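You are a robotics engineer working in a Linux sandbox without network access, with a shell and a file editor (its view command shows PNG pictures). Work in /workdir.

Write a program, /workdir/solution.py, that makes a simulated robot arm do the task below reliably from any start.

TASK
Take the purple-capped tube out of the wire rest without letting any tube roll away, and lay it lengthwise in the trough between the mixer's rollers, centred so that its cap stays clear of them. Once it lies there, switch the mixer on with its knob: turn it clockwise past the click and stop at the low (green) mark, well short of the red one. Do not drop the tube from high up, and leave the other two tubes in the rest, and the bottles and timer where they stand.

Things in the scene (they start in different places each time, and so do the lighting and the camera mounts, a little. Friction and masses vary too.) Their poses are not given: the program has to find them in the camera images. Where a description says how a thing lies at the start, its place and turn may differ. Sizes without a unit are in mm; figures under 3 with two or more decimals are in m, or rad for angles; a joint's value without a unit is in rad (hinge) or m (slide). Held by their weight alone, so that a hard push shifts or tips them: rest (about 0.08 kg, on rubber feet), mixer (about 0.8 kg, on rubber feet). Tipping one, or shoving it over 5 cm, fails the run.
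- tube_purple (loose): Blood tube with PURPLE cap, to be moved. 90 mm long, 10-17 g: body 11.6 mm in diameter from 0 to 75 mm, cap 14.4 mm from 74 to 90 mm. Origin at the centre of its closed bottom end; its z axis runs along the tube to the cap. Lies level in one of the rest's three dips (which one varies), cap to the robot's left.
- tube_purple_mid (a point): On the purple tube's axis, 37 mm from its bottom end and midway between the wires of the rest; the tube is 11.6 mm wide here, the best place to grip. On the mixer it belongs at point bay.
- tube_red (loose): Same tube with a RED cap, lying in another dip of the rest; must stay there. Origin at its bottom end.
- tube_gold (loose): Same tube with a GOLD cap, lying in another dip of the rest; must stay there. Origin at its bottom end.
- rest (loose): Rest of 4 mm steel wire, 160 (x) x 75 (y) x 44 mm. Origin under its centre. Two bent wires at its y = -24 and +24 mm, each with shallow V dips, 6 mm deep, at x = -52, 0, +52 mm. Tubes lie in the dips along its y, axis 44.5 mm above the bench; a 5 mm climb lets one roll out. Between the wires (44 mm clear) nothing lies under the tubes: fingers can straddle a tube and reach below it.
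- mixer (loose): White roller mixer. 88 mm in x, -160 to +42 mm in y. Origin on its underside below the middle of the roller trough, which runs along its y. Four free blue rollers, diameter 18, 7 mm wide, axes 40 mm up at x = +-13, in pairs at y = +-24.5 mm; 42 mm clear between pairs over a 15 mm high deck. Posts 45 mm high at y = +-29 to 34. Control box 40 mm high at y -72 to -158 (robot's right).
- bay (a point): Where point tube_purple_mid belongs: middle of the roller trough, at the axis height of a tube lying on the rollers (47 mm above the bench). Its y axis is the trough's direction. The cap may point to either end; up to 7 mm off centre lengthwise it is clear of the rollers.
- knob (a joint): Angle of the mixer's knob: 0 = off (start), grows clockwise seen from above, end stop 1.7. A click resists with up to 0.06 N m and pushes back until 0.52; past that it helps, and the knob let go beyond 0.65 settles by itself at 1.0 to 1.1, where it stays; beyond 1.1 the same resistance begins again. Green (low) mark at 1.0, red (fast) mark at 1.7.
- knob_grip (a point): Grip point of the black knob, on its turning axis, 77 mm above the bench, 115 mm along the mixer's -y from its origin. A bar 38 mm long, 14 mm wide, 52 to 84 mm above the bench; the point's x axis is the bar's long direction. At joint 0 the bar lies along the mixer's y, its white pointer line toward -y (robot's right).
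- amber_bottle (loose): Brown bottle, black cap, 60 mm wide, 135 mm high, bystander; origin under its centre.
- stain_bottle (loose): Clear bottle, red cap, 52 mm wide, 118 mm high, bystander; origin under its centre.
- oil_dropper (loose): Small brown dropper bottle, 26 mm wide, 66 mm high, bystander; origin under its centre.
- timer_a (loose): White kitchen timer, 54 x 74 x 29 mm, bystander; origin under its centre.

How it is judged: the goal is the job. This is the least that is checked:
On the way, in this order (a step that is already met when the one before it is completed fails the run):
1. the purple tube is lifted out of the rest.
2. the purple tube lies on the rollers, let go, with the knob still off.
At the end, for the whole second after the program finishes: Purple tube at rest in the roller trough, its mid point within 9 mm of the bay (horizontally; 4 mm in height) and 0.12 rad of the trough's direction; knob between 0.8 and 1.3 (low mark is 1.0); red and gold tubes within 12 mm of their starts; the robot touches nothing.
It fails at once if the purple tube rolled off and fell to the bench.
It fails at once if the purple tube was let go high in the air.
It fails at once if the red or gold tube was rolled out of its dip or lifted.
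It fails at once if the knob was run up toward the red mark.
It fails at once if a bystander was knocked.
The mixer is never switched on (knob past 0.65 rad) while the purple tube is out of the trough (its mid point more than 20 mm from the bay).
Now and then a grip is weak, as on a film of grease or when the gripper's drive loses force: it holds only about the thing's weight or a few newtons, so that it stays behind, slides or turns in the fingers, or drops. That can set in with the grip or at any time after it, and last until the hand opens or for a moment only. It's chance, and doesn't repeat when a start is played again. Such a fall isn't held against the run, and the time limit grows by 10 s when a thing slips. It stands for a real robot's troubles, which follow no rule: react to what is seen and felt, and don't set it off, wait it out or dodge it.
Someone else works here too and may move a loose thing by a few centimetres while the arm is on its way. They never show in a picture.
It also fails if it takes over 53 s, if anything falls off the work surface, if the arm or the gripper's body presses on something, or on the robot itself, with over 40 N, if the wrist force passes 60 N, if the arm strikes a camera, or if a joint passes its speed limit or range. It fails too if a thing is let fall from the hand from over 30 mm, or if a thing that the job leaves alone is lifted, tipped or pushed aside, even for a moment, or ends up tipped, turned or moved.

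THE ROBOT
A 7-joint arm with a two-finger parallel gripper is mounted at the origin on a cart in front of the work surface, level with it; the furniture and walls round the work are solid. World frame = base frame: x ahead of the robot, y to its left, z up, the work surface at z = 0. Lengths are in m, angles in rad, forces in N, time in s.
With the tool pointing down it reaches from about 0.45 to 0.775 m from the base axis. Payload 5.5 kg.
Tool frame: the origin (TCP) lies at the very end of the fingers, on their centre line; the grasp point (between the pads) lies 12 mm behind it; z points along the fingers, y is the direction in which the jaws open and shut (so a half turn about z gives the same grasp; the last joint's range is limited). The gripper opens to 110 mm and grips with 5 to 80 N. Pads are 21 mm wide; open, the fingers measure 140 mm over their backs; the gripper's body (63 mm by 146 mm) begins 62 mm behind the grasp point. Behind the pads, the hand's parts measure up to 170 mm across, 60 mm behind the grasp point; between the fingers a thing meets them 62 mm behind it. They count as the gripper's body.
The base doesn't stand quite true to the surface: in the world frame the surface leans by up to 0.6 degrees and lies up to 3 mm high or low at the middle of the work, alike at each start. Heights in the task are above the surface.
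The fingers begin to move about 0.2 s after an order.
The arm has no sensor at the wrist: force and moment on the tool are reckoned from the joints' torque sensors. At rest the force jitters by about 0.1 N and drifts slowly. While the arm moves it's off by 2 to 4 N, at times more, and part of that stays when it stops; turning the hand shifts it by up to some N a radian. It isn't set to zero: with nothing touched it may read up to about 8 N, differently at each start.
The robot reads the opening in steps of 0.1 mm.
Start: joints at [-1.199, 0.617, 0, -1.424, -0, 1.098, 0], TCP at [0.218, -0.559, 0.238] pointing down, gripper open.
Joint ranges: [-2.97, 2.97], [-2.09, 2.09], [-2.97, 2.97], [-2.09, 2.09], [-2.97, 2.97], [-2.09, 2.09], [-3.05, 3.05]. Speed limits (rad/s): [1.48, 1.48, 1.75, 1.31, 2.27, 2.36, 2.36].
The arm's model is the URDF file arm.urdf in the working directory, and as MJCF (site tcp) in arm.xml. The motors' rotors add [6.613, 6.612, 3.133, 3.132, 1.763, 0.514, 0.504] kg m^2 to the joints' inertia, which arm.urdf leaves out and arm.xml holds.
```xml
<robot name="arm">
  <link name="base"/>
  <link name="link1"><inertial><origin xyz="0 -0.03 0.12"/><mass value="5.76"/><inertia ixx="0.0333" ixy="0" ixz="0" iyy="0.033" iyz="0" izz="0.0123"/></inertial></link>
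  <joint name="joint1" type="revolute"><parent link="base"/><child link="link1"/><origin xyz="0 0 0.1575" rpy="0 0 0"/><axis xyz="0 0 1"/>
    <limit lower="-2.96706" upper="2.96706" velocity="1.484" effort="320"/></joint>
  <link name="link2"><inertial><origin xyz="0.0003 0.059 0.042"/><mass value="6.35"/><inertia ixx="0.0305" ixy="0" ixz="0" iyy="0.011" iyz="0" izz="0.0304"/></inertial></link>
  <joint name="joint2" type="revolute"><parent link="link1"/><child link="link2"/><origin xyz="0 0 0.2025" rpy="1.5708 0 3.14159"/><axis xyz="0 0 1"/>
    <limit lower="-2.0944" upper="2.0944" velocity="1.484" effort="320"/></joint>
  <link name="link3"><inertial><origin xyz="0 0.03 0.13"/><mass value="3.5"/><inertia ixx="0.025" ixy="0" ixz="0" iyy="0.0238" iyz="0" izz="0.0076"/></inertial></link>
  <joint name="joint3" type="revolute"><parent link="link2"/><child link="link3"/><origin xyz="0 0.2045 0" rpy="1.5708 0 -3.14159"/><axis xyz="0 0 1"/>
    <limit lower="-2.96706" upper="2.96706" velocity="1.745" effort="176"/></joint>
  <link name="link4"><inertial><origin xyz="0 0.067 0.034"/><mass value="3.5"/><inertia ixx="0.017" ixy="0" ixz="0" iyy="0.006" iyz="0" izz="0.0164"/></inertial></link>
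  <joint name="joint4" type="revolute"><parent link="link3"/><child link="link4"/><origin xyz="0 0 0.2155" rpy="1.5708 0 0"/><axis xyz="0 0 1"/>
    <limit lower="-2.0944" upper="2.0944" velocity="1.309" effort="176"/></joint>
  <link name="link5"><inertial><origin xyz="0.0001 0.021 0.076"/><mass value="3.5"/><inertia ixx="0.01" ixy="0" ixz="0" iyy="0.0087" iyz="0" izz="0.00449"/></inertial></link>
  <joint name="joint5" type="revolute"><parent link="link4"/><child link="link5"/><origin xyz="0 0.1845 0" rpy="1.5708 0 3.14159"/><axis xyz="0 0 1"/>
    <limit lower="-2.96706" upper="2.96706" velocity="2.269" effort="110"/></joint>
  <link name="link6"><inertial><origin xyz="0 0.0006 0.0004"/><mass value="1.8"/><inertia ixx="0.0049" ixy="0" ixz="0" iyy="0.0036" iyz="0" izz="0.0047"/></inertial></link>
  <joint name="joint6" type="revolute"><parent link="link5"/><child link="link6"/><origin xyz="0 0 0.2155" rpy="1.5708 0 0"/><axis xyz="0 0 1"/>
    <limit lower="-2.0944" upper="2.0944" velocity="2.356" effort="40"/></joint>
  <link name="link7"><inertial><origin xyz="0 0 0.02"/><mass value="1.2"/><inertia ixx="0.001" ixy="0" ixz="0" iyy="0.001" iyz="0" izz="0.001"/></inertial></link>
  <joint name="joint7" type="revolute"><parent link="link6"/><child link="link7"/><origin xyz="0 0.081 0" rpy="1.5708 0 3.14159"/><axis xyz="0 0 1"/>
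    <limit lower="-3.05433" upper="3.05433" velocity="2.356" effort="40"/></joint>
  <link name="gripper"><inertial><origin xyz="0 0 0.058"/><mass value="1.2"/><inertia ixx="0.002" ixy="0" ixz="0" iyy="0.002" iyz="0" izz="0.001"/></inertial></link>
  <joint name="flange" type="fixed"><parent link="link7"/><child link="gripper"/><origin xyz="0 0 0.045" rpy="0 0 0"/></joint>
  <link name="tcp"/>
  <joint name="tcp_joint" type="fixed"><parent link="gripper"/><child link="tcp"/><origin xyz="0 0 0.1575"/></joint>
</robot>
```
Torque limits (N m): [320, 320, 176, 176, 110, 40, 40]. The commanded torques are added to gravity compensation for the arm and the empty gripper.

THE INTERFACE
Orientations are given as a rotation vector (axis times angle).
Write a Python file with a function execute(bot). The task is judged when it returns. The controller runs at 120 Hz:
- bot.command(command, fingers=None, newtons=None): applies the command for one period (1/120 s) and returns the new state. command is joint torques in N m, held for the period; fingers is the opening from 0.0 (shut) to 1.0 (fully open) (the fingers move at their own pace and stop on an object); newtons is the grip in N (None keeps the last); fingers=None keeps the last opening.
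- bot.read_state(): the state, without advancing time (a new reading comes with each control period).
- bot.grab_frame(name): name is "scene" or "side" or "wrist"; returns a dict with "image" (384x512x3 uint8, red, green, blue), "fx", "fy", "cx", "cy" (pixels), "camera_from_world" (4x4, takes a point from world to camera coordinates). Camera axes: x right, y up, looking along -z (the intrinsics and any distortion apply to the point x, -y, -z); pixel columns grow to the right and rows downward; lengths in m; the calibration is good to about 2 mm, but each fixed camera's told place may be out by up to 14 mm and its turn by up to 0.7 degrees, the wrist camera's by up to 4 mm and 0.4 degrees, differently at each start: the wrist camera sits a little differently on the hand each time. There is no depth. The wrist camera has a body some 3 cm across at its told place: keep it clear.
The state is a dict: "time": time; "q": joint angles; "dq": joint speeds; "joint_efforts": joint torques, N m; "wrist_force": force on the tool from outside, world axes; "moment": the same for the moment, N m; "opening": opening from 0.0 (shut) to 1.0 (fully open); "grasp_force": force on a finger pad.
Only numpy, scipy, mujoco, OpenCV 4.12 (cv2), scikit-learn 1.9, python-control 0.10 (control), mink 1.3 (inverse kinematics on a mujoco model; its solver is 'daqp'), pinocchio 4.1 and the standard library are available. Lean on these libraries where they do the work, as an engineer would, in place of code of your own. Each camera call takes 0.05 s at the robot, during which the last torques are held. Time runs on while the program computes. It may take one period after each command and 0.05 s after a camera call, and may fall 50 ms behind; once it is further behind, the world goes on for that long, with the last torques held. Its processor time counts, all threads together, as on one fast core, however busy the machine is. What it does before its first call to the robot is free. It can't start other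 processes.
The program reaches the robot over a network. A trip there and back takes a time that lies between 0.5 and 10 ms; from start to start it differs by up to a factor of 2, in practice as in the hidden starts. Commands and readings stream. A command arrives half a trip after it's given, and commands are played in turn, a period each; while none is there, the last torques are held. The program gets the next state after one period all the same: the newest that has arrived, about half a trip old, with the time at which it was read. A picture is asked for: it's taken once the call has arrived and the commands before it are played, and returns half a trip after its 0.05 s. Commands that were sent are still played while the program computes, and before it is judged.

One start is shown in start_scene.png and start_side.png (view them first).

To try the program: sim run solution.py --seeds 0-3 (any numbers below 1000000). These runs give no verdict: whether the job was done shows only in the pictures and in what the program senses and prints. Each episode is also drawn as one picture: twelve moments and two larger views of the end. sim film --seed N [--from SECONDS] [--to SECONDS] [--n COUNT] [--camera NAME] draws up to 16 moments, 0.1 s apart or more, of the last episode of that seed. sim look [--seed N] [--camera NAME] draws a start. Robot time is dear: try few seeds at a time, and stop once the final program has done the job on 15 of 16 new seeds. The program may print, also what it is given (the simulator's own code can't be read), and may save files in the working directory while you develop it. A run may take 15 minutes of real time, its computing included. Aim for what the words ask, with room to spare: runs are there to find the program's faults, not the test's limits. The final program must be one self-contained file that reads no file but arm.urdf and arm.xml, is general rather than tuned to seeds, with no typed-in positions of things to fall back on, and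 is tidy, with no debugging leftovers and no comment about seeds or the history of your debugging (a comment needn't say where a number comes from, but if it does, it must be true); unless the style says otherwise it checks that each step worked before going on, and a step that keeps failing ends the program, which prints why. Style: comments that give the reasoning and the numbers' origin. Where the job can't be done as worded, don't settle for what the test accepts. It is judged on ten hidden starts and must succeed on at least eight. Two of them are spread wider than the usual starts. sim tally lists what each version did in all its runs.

```bash
cd /workdir; ls -la; cat arm.xml; sim --help; nproc
```

View /workdir/start_scene.png

View /workdir/start_side.png

```text
total 612
drwxr-xr-x  3 agent agent   4096 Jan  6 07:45 .
drwxr-xr-x 23 root  root    4096 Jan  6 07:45 ..
-rw-r--r--  1 agent agent   3287 Jan  1  1970 arm.urdf
-rw-r--r--  1 agent agent   2241 Jan  1  1970 arm.xml
drwxr-xr-x  2 agent agent   4096 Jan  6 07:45 pics
-rw-r--r--  1 agent agent 305919 Jan  1  1970 start_scene.png
-rw-r--r--  1 agent agent 296304 Jan  1  1970 start_side.png
<mujoco model="arm">
  <compiler angle="radian" eulerseq="XYZ"/>
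  <worldbody>
    <body name="link1" pos="0 0 0.1575" euler="0 0 0">
      <joint name="joint1" axis="0 0 1" range="-2.96706 2.96706" armature="6.61"/>
      <inertial pos="0 -0.03 0.12" mass="5.76" fullinertia="0.0333 0.033 0.0123 0 0 0"/>
      <body name="link2" pos="0 0 0.2025" euler="1.5708 0 3.14159">
        <joint name="joint2" axis="0 0 1" range="-2.0944 2.0944" armature="6.61"/>
        <inertial pos="0.0003 0.059 0.042" mass="6.35" fullinertia="0.0305 0.011 0.0304 0 0 0"/>
        <body name="link3" pos="0 0.2045 0" euler="1.5708 0 -3.14159">
          <joint name="joint3" axis="0 0 1" range="-2.96706 2.96706" armature="3.13"/>
          <inertial pos="0 0.03 0.13" mass="3.5" fullinertia="0.025 0.0238 0.0076 0 0 0"/>
          <body name="link4" pos="0 0 0.2155" euler="1.5708 0 0">
            <joint name="joint4" axis="0 0 1" range="-2.0944 2.0944" armature="3.13"/>
            <inertial pos="0 0.067 0.034" mass="3.5" fullinertia="0.017 0.006 0.0164 0 0 0"/>
            <body name="link5" pos="0 0.1845 0" euler="1.5708 0 3.14159">
              <joint name="joint5" axis="0 0 1" range="-2.96706 2.96706" armature="1.76"/>
              <inertial pos="0.0001 0.021 0.076" mass="3.5" fullinertia="0.01 0.0087 0.00449 0 0 0"/>
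              <body name="link6" pos="0 0 0.2155" euler="1.5708 0 0">
                <joint name="joint6" axis="0 0 1" range="-2.0944 2.0944" armature="0.514"/>
                <inertial pos="0 0.0006 0.0004" mass="1.8" fullinertia="0.0049 0.0036 0.0047 0 0 0"/>
                <body name="link7" pos="0 0.081 0" euler="1.5708 0 3.14159">
                  <joint name="joint7" axis="0 0 1" range="-3.05433 3.05433" armature="0.504"/>
                  <inertial pos="0 0 0.02" mass="1.2" fullinertia="0.001 0.001 0.001 0 0 0"/>
                  <body name="gripper" pos="0 0 0.045" euler="0 0 0">
                    <inertial pos="0 0 0.058" mass="1.2" diaginertia="0.002 0.002 0.001"/>
                    <site name="tcp" pos="0 0 0.1575"/>
                  </body>
                </body>
              </body>
            </body>
          </body>
        </body>
      </body>
    </body>
  </worldbody>
</mujoco>usage: sim [-h] {run,look,film,tally} ...

positional arguments:
  {run,look,film,tally}

options:
  -h, --help            show this help message and exit
4
```

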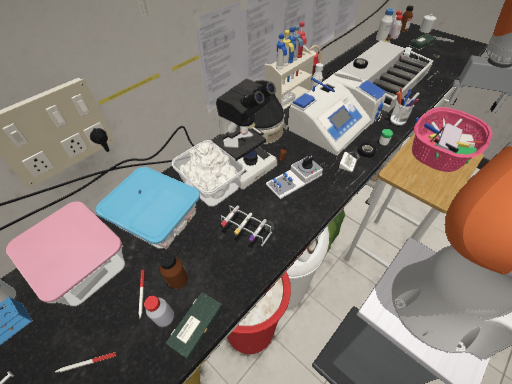

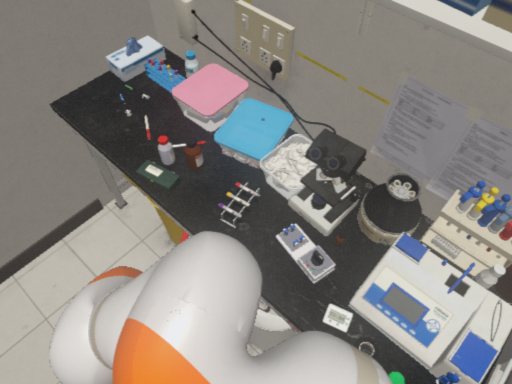

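```bash
cd /workdir; for c in run look film tally; do sim $c --help; done; ls pics; sim look --seed 1 --camera wrist; sim look --seed 1; python -c "import sys; print(sys.version)"
```

```text
usage: sim run [-h] [--seeds SEEDS] [--film] program

positional arguments:
  program

options:
  -h, --help     show this help message and exit
  --seeds SEEDS
  --film
usage: sim look [-h] [--seed SEED] [--camera CAMERA]

options:
  -h, --help       show this help message and exit
  --seed SEED
  --camera CAMERA
usage: sim film [-h] [--seed SEED] [--from START] [--to STOP] [--n N]
                [--camera CAMERA]

options:
  -h, --help       show this help message and exit
  --seed SEED
  --from START
  --to STOP
  --n N
  --camera CAMERA
usage: sim tally [-h] [program]

positional arguments:
  program

options:
  -h, --help  show this help message and exit
picture: /workdir/pics/look_1.png
picture: /workdir/pics/look_2.png
3.13.15 (main, Aug  5 2026, 12:25:43) [GCC 15.3.0]
```

View /workdir/pics/look_1.png

View /workdir/pics/look_2.png

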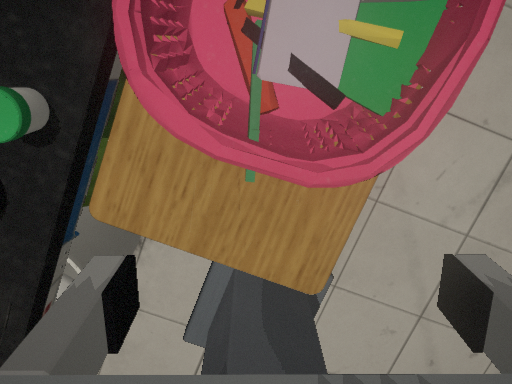

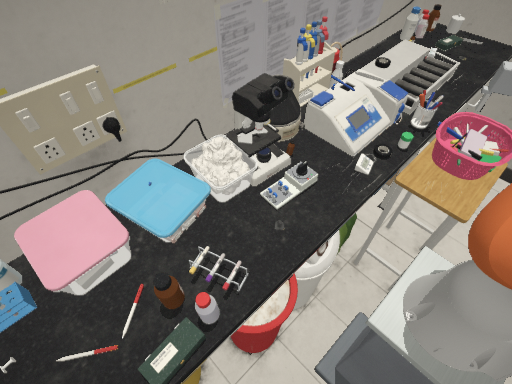

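```bash
cd /workdir; for s in 2 3 4 5 6 7 8 9; do sim look --seed $s --camera side; done; python -c "
import cv2,numpy as np
ims=[cv2.imread(f'pics/look_{i}.png') for i in range(3,11)]
ims=[cv2.resize(i[100:340,100:420],None,fx=1.5,fy=1.5) for i in ims]
cv2.imwrite('m.png',np.vstack([np.hstack(ims[:4]),np.hstack(ims[4:])]))"
cat > p0.py <<'E'
import numpy as np, pickle
def execute(bot):
    s=bot.read_state(); print(s)
    for n in ['scene','side','wrist']:
        f=bot.grab_frame(n); print(n,{k:v for k,v in f.items() if k!='image'}); print(np.linalg.inv(f['camera_from_world']))
    print(bot.read_state())
E
sim run p0.py --seeds 1
```

View /workdir/m.png

```text
picture: /workdir/pics/look_3.png
picture: /workdir/pics/look_4.png
picture: /workdir/pics/look_5.png
picture: /workdir/pics/look_6.png
picture: /workdir/pics/look_7.png
picture: /workdir/pics/look_8.png
picture: /workdir/pics/look_9.png
picture: /workdir/pics/look_10.png
seed 1: ran (1.47 s)
  peaks (forces smoothed over 0.04 s; joint_speed as a share of its limit): {'wrist_N': 0.47, 'joint_speed': 0.01}
  printed:
    {'time': 0.0, 'q': array([-1.19899443e+00,  6.17879907e-01,  1.44247894e-05, -1.42484676e+00,
            2.86045396e-05,  1.09831868e+00, -1.50884300e-05]), 'dq': array([-1.13741463e-03, -6.18219143e-05,  1.42676936e-03,  1.10004607e-03,
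            7.91382461e-04,  1.03487782e-03,  5.81431701e-04]), 'joint_efforts': array([ 9.94384493e-01, -6.09083429e+01,  3.18887018e-01,  2.37824150e+01,
           -3.69640555e-01,  7.46166115e-01,  3.14487125e-02]), 'wrist_force': array([ 0.04091428, -4.50478376, -1.49344642]), 'moment': array([-0.2368356 , -0.01752418,  0.02877385]), 'grasp_force': 0.0, 'opening': 1.0004796380090497}
    scene {'fx': 298.8619234823469, 'fy': 298.8619234823469, 'cx': 254.57084374969398, 'cy': 197.62619021967683, 'camera_from_world': array([[-0.69324926, -0.72065153, -0.00817506,  0.51872035],
           [ 0.56448681, -0.55000489,  0.61550732, -0.31422537],
           [-0.44806262,  0.42208528,  0.78808877, -0.77036204],
           [ 0.        ,  0.        ,  0.        ,  1.        ]])}
    [[-0.69324926  0.56448681 -0.44806262  0.19180814]
     [-0.72065153 -0.55000489  0.42208528  0.5261496 ]
     [-0.00817506  0.61550732  0.78808877  0.80476226]
     [ 0.          0.          0.          1.        ]]
    side {'fx': 389.88930823263723, 'fy': 389.88930823263723, 'cx': 254.8081047181393, 'cy': 193.55596959949258, 'camera_from_world': array([[ 0.61484129, -0.7885899 , -0.00980601, -0.28737383],
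           [ 0.67082506,  0.51640456,  0.53227818, -0.46128415],
           [-0.41468534, -0.33384472,  0.84651272, -1.10917464],
           [ 0.        ,  0.        ,  0.        ,  1.        ]])}
    [[ 0.61484129  0.67082506 -0.41468534  0.0261718 ]
     [-0.7885899   0.51640456 -0.33384472 -0.35870295]
     [-0.00980601  0.53227818  0.84651272  1.18164393]
     [ 0.          0.          0.          1.        ]]
    wrist {'fx': 419.4939224410272, 'fy': 419.4939224410272, 'cx': 251.39665925031323, 'cy': 191.41098513677116, 'camera_from_world': array([[-9.31407752e-01, -3.63977462e-01,  7.76888362e-05,
             1.65298524e-02],
           [ 3.48991009e-01, -8.93118429e-01, -2.83804064e-01,
            -5.39021345e-01],
           [ 1.03367668e-01, -2.64310193e-01,  9.58882291e-01,
            -5.49910161e-01],
           [ 0.00000000e+00,  0.00000000e+00,  0.00000000e+00,
             1.00000000e+00]])}
    [[-9.31407752e-01  3.48991009e-01  1.03367668e-01  2.60352567e-01]
     [-3.63977462e-01 -8.93118429e-01 -2.64310193e-01 -6.20740264e-01]
     [ 7.76888362e-05 -2.83804064e-01  9.58882291e-01  3.74321382e-01]
     [ 0.00000000e+00  0.00000000e+00  0.00000000e+00  1.00000000e+00]]
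    {'time': 0.175, 'q': array([-1.19902582e+00,  6.17877908e-01,  2.15522847e-05, -1.42478660e+00,
            4.10596094e-05,  1.09831263e+00, -4.15575303e-07]), 'dq': array([-4.95340774e-04, -9.38098799e-05,  2.46629723e-04,  2.72672493e-04,
            5.82158935e-04,  7.04622131e-04,  1.02828942e-04]), 'joint_efforts': array([ 1.03060302e+00, -6.09000476e+01,  3.48556400e-01,  2.37993401e+01,
           -3.55593513e-01,  7.22422408e-01,  3.84431026e-02]), 'wrist_force': array([-0.05302355, -4.49408635, -1.50612973]), 'moment': array([-0.23888571, -0.00378064,  0.03188401]), 'grasp_force': 0.0, 'opening': 1.0004796380090497}
1 run
```

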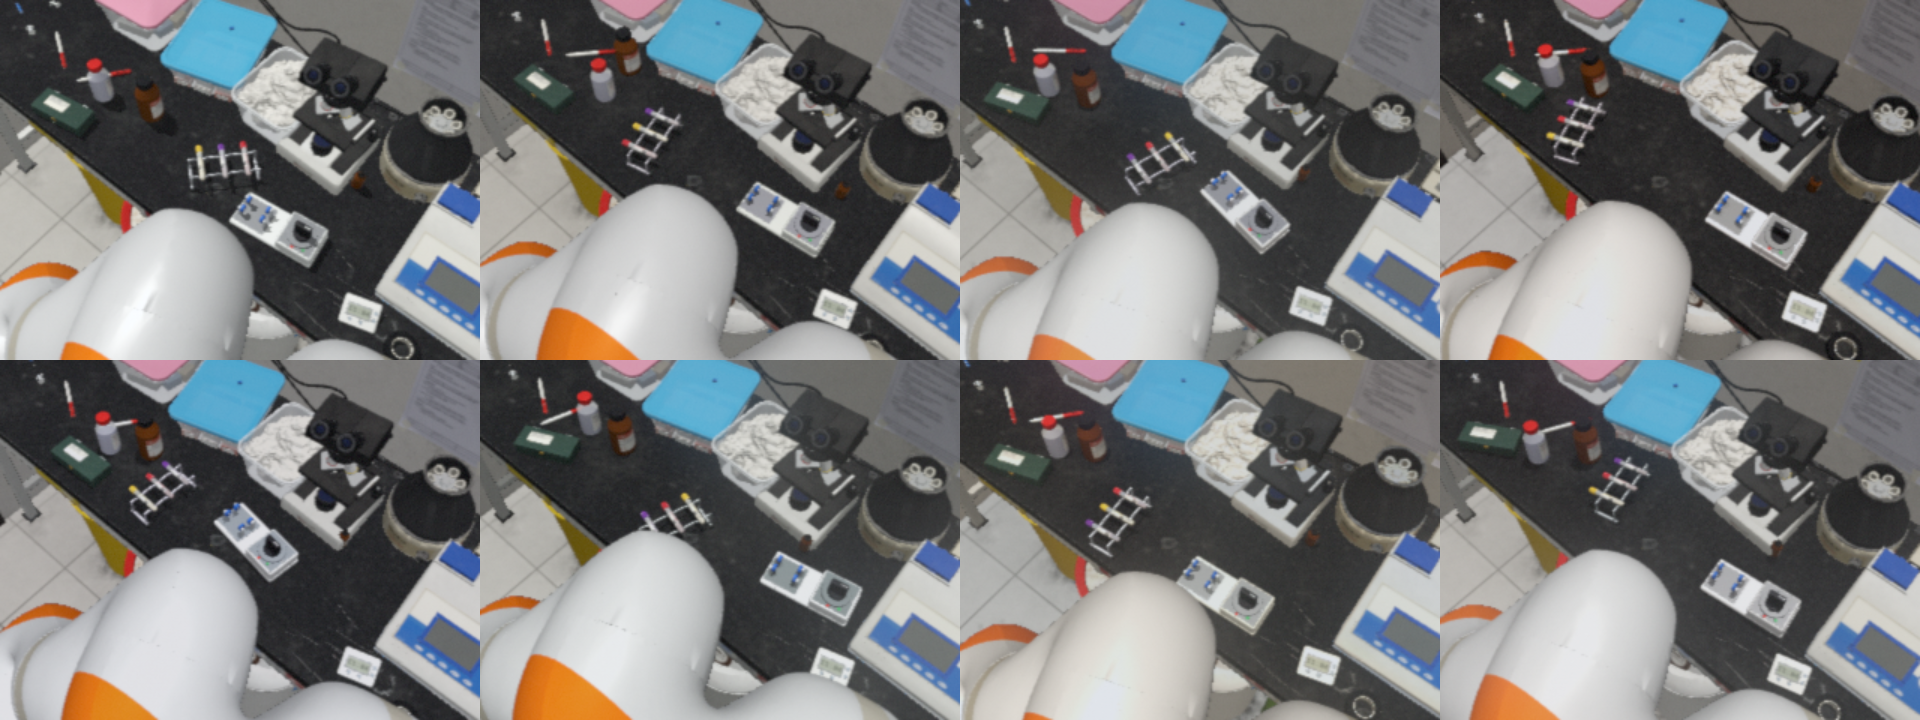

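```bash
cd /workdir; sim look --seed 1 --camera side; python -c "
import cv2,numpy as np
a=cv2.imread('pics/look_2.png');b=cv2.imread('pics/look_11.png')
cv2.imwrite('m.png',np.hstack([cv2.resize(a[0:300,150:450],None,fx=3,fy=3,interpolation=cv2.INTER_CUBIC),cv2.resize(b[50:350,150:450],None,fx=3,fy=3,interpolation=cv2.INTER_CUBIC)]))"
```

View /workdir/m.png

```text
picture: /workdir/pics/look_11.png
```

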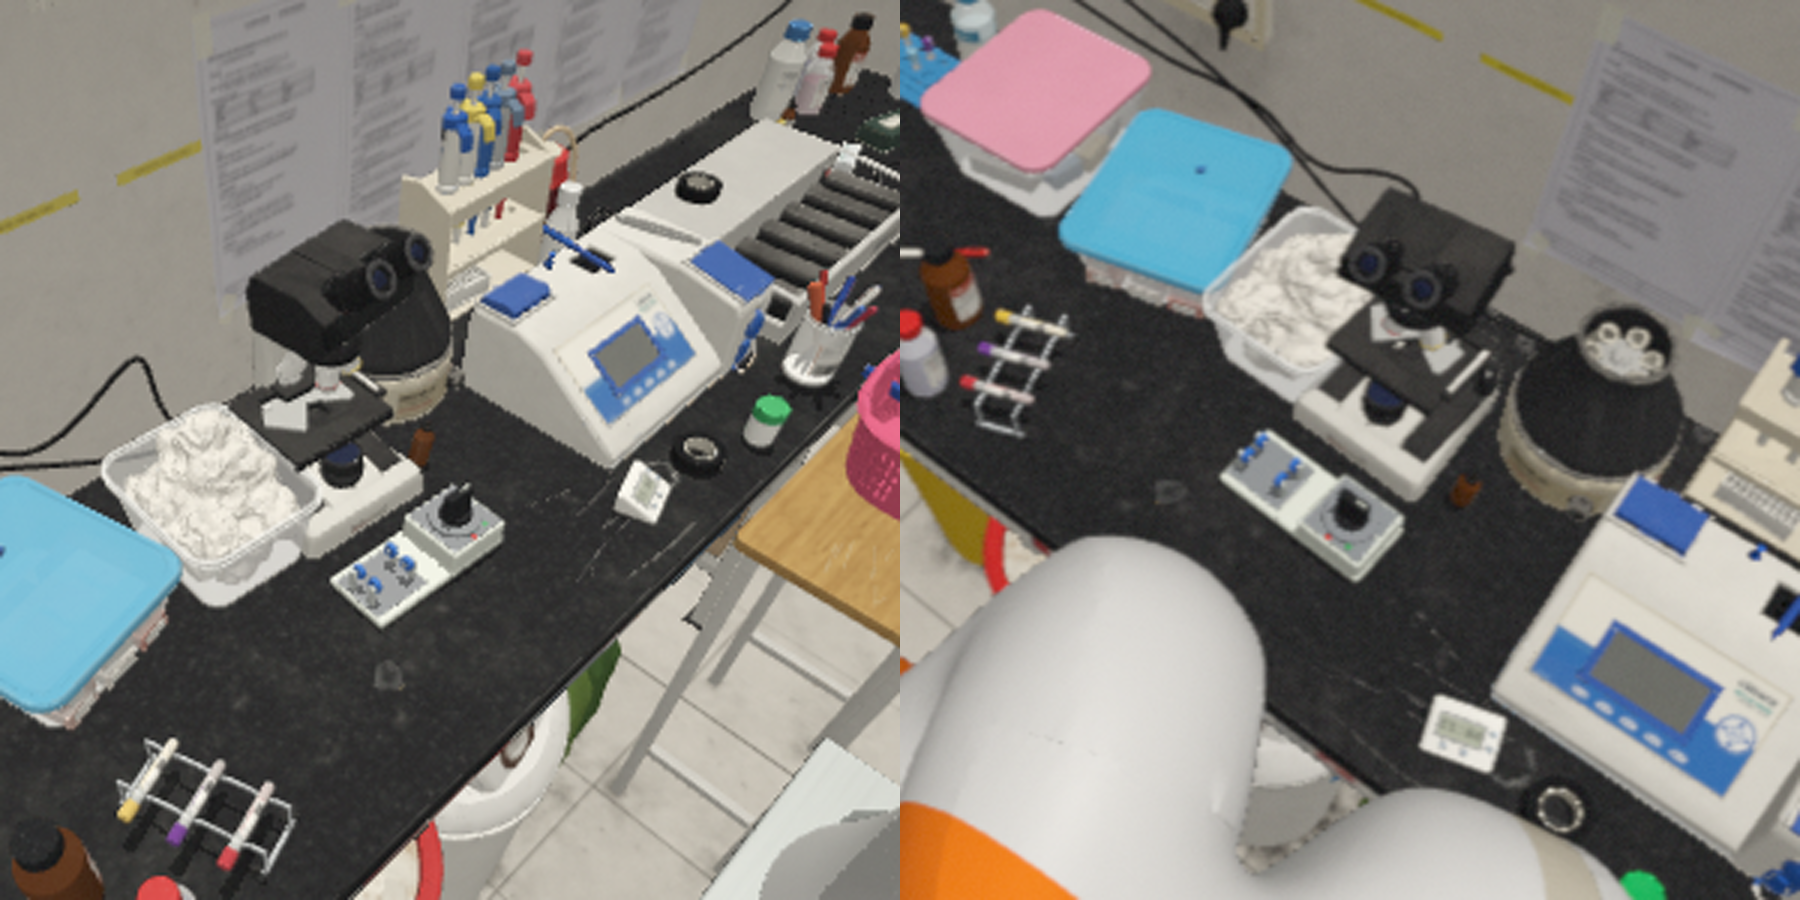

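```bash
cd /workdir; cat > tri.py <<'E'
import numpy as np
A=np.array([[-0.69324926,0.56448681,-0.44806262,0.19180814],[-0.72065153,-0.55000489,0.42208528,0.5261496],[-0.00817506,0.61550732,0.78808877,0.80476226]])
B=np.array([[0.61484129,0.67082506,-0.41468534,0.0261718],[-0.7885899,0.51640456,-0.33384472,-0.35870295],[-0.00980601,0.53227818,0.84651272,1.18164393]])
def ray(T,f,cx,cy,u,v):
    d=T[:,:3]@[(u-cx)/f,-(v-cy)/f,-1];return T[:,3],d/np.linalg.norm(d)
def tri(a,b):
    o1,d1=ray(A,298.86,254.57,197.6,150+a[0]/3,a[1]/3);o2,d2=ray(B,389.9,254.8,193.56,150+(b[0]-900)/3,50+b[1]/3)
    t=np.linalg.lstsq(np.c_[d1,-d2],o2-o1,rcond=None)[0];p=o1+t[0]*d1;q=o2+t[1]*d2
    return ((p+q)/2).round(3),np.linalg.norm(p-q).round(3)
for n,a,b in [('eye1',(380,278),(1368,263)),('eye2',(418,248),(1423,287)),('knob',(458,492),(1353,505)),('purple',(178,833),(985,348)),('gold',(128,810),(1002,316)),('red',(228,857),(968,382)),('timer',(645,490),(1462,732)),('amber',(40,845),(937,243)),('green',(770,408),(1642,886)),('scopebase',(422,475),(1418,485)),('cent',(610,462),(1497,690)),('bluelid',(515,293),(1660,515))]: print(n,tri(a,b))
import mujoco
m=mujoco.MjModel.from_xml_path('arm.xml');d=mujoco.MjData(m);d.qpos[:]=[-1.19902582,.617877908,0,-1.42478660,0,1.09831263,0];mujoco.mj_forward(m,d)
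T=np.eye(4);T[:3,:3]=d.site_xmat[0].reshape(3,3);T[:3,3]=d.site_xpos[0];print(T.round(4))
C=np.array([[-9.31407752e-01,3.48991009e-01,1.03367668e-01,2.60352567e-01],[-3.63977462e-01,-8.93118429e-01,-2.64310193e-01,-6.20740264e-01],[7.76888362e-05,-2.83804064e-01,9.58882291e-01,3.74321382e-01],[0,0,0,1]])
print((np.linalg.inv(T)@C).round(4))
E
python tri.py
```

```text
eye1 (array([ 0.679, -0.023,  0.333]), np.float64(0.004))
eye2 (array([ 0.684, -0.081,  0.336]), np.float64(0.005))
knob (array([ 0.6  , -0.093,  0.059]), np.float64(0.012))
purple (array([0.516, 0.391, 0.03 ]), np.float64(0.005))
gold (array([0.566, 0.41 , 0.028]), np.float64(0.006))
red (array([0.468, 0.373, 0.028]), np.float64(0.005))
timer (array([ 0.477, -0.318, -0.006]), np.float64(0.006))
amber (array([0.555, 0.492, 0.112]), np.float64(0.003))
green (array([ 0.439, -0.528,  0.027]), np.float64(0.0))
scopebase (array([ 0.685, -0.127,  0.009]), np.float64(0.001))
cent (array([ 0.535, -0.323, -0.   ]), np.float64(0.005))
bluelid (array([ 0.745, -0.363,  0.126]), np.float64(0.009))
[[-3.633e-01  9.317e-01  2.000e-04  2.179e-01]
 [ 9.317e-01  3.633e-01 -6.000e-04 -5.588e-01]
 [-6.000e-04  0.000e+00 -1.000e+00  2.370e-01]
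 [ 0.000e+00  0.000e+00  0.000e+00  1.000e+00]]
[[-8.000e-04 -9.587e-01 -2.844e-01 -7.320e-02]
 [-1.000e+00  7.000e-04  3.000e-04  1.710e-02]
 [-1.000e-04  2.844e-01 -9.587e-01 -1.373e-01]
 [ 0.000e+00  0.000e+00  0.000e+00  1.000e+00]]
```

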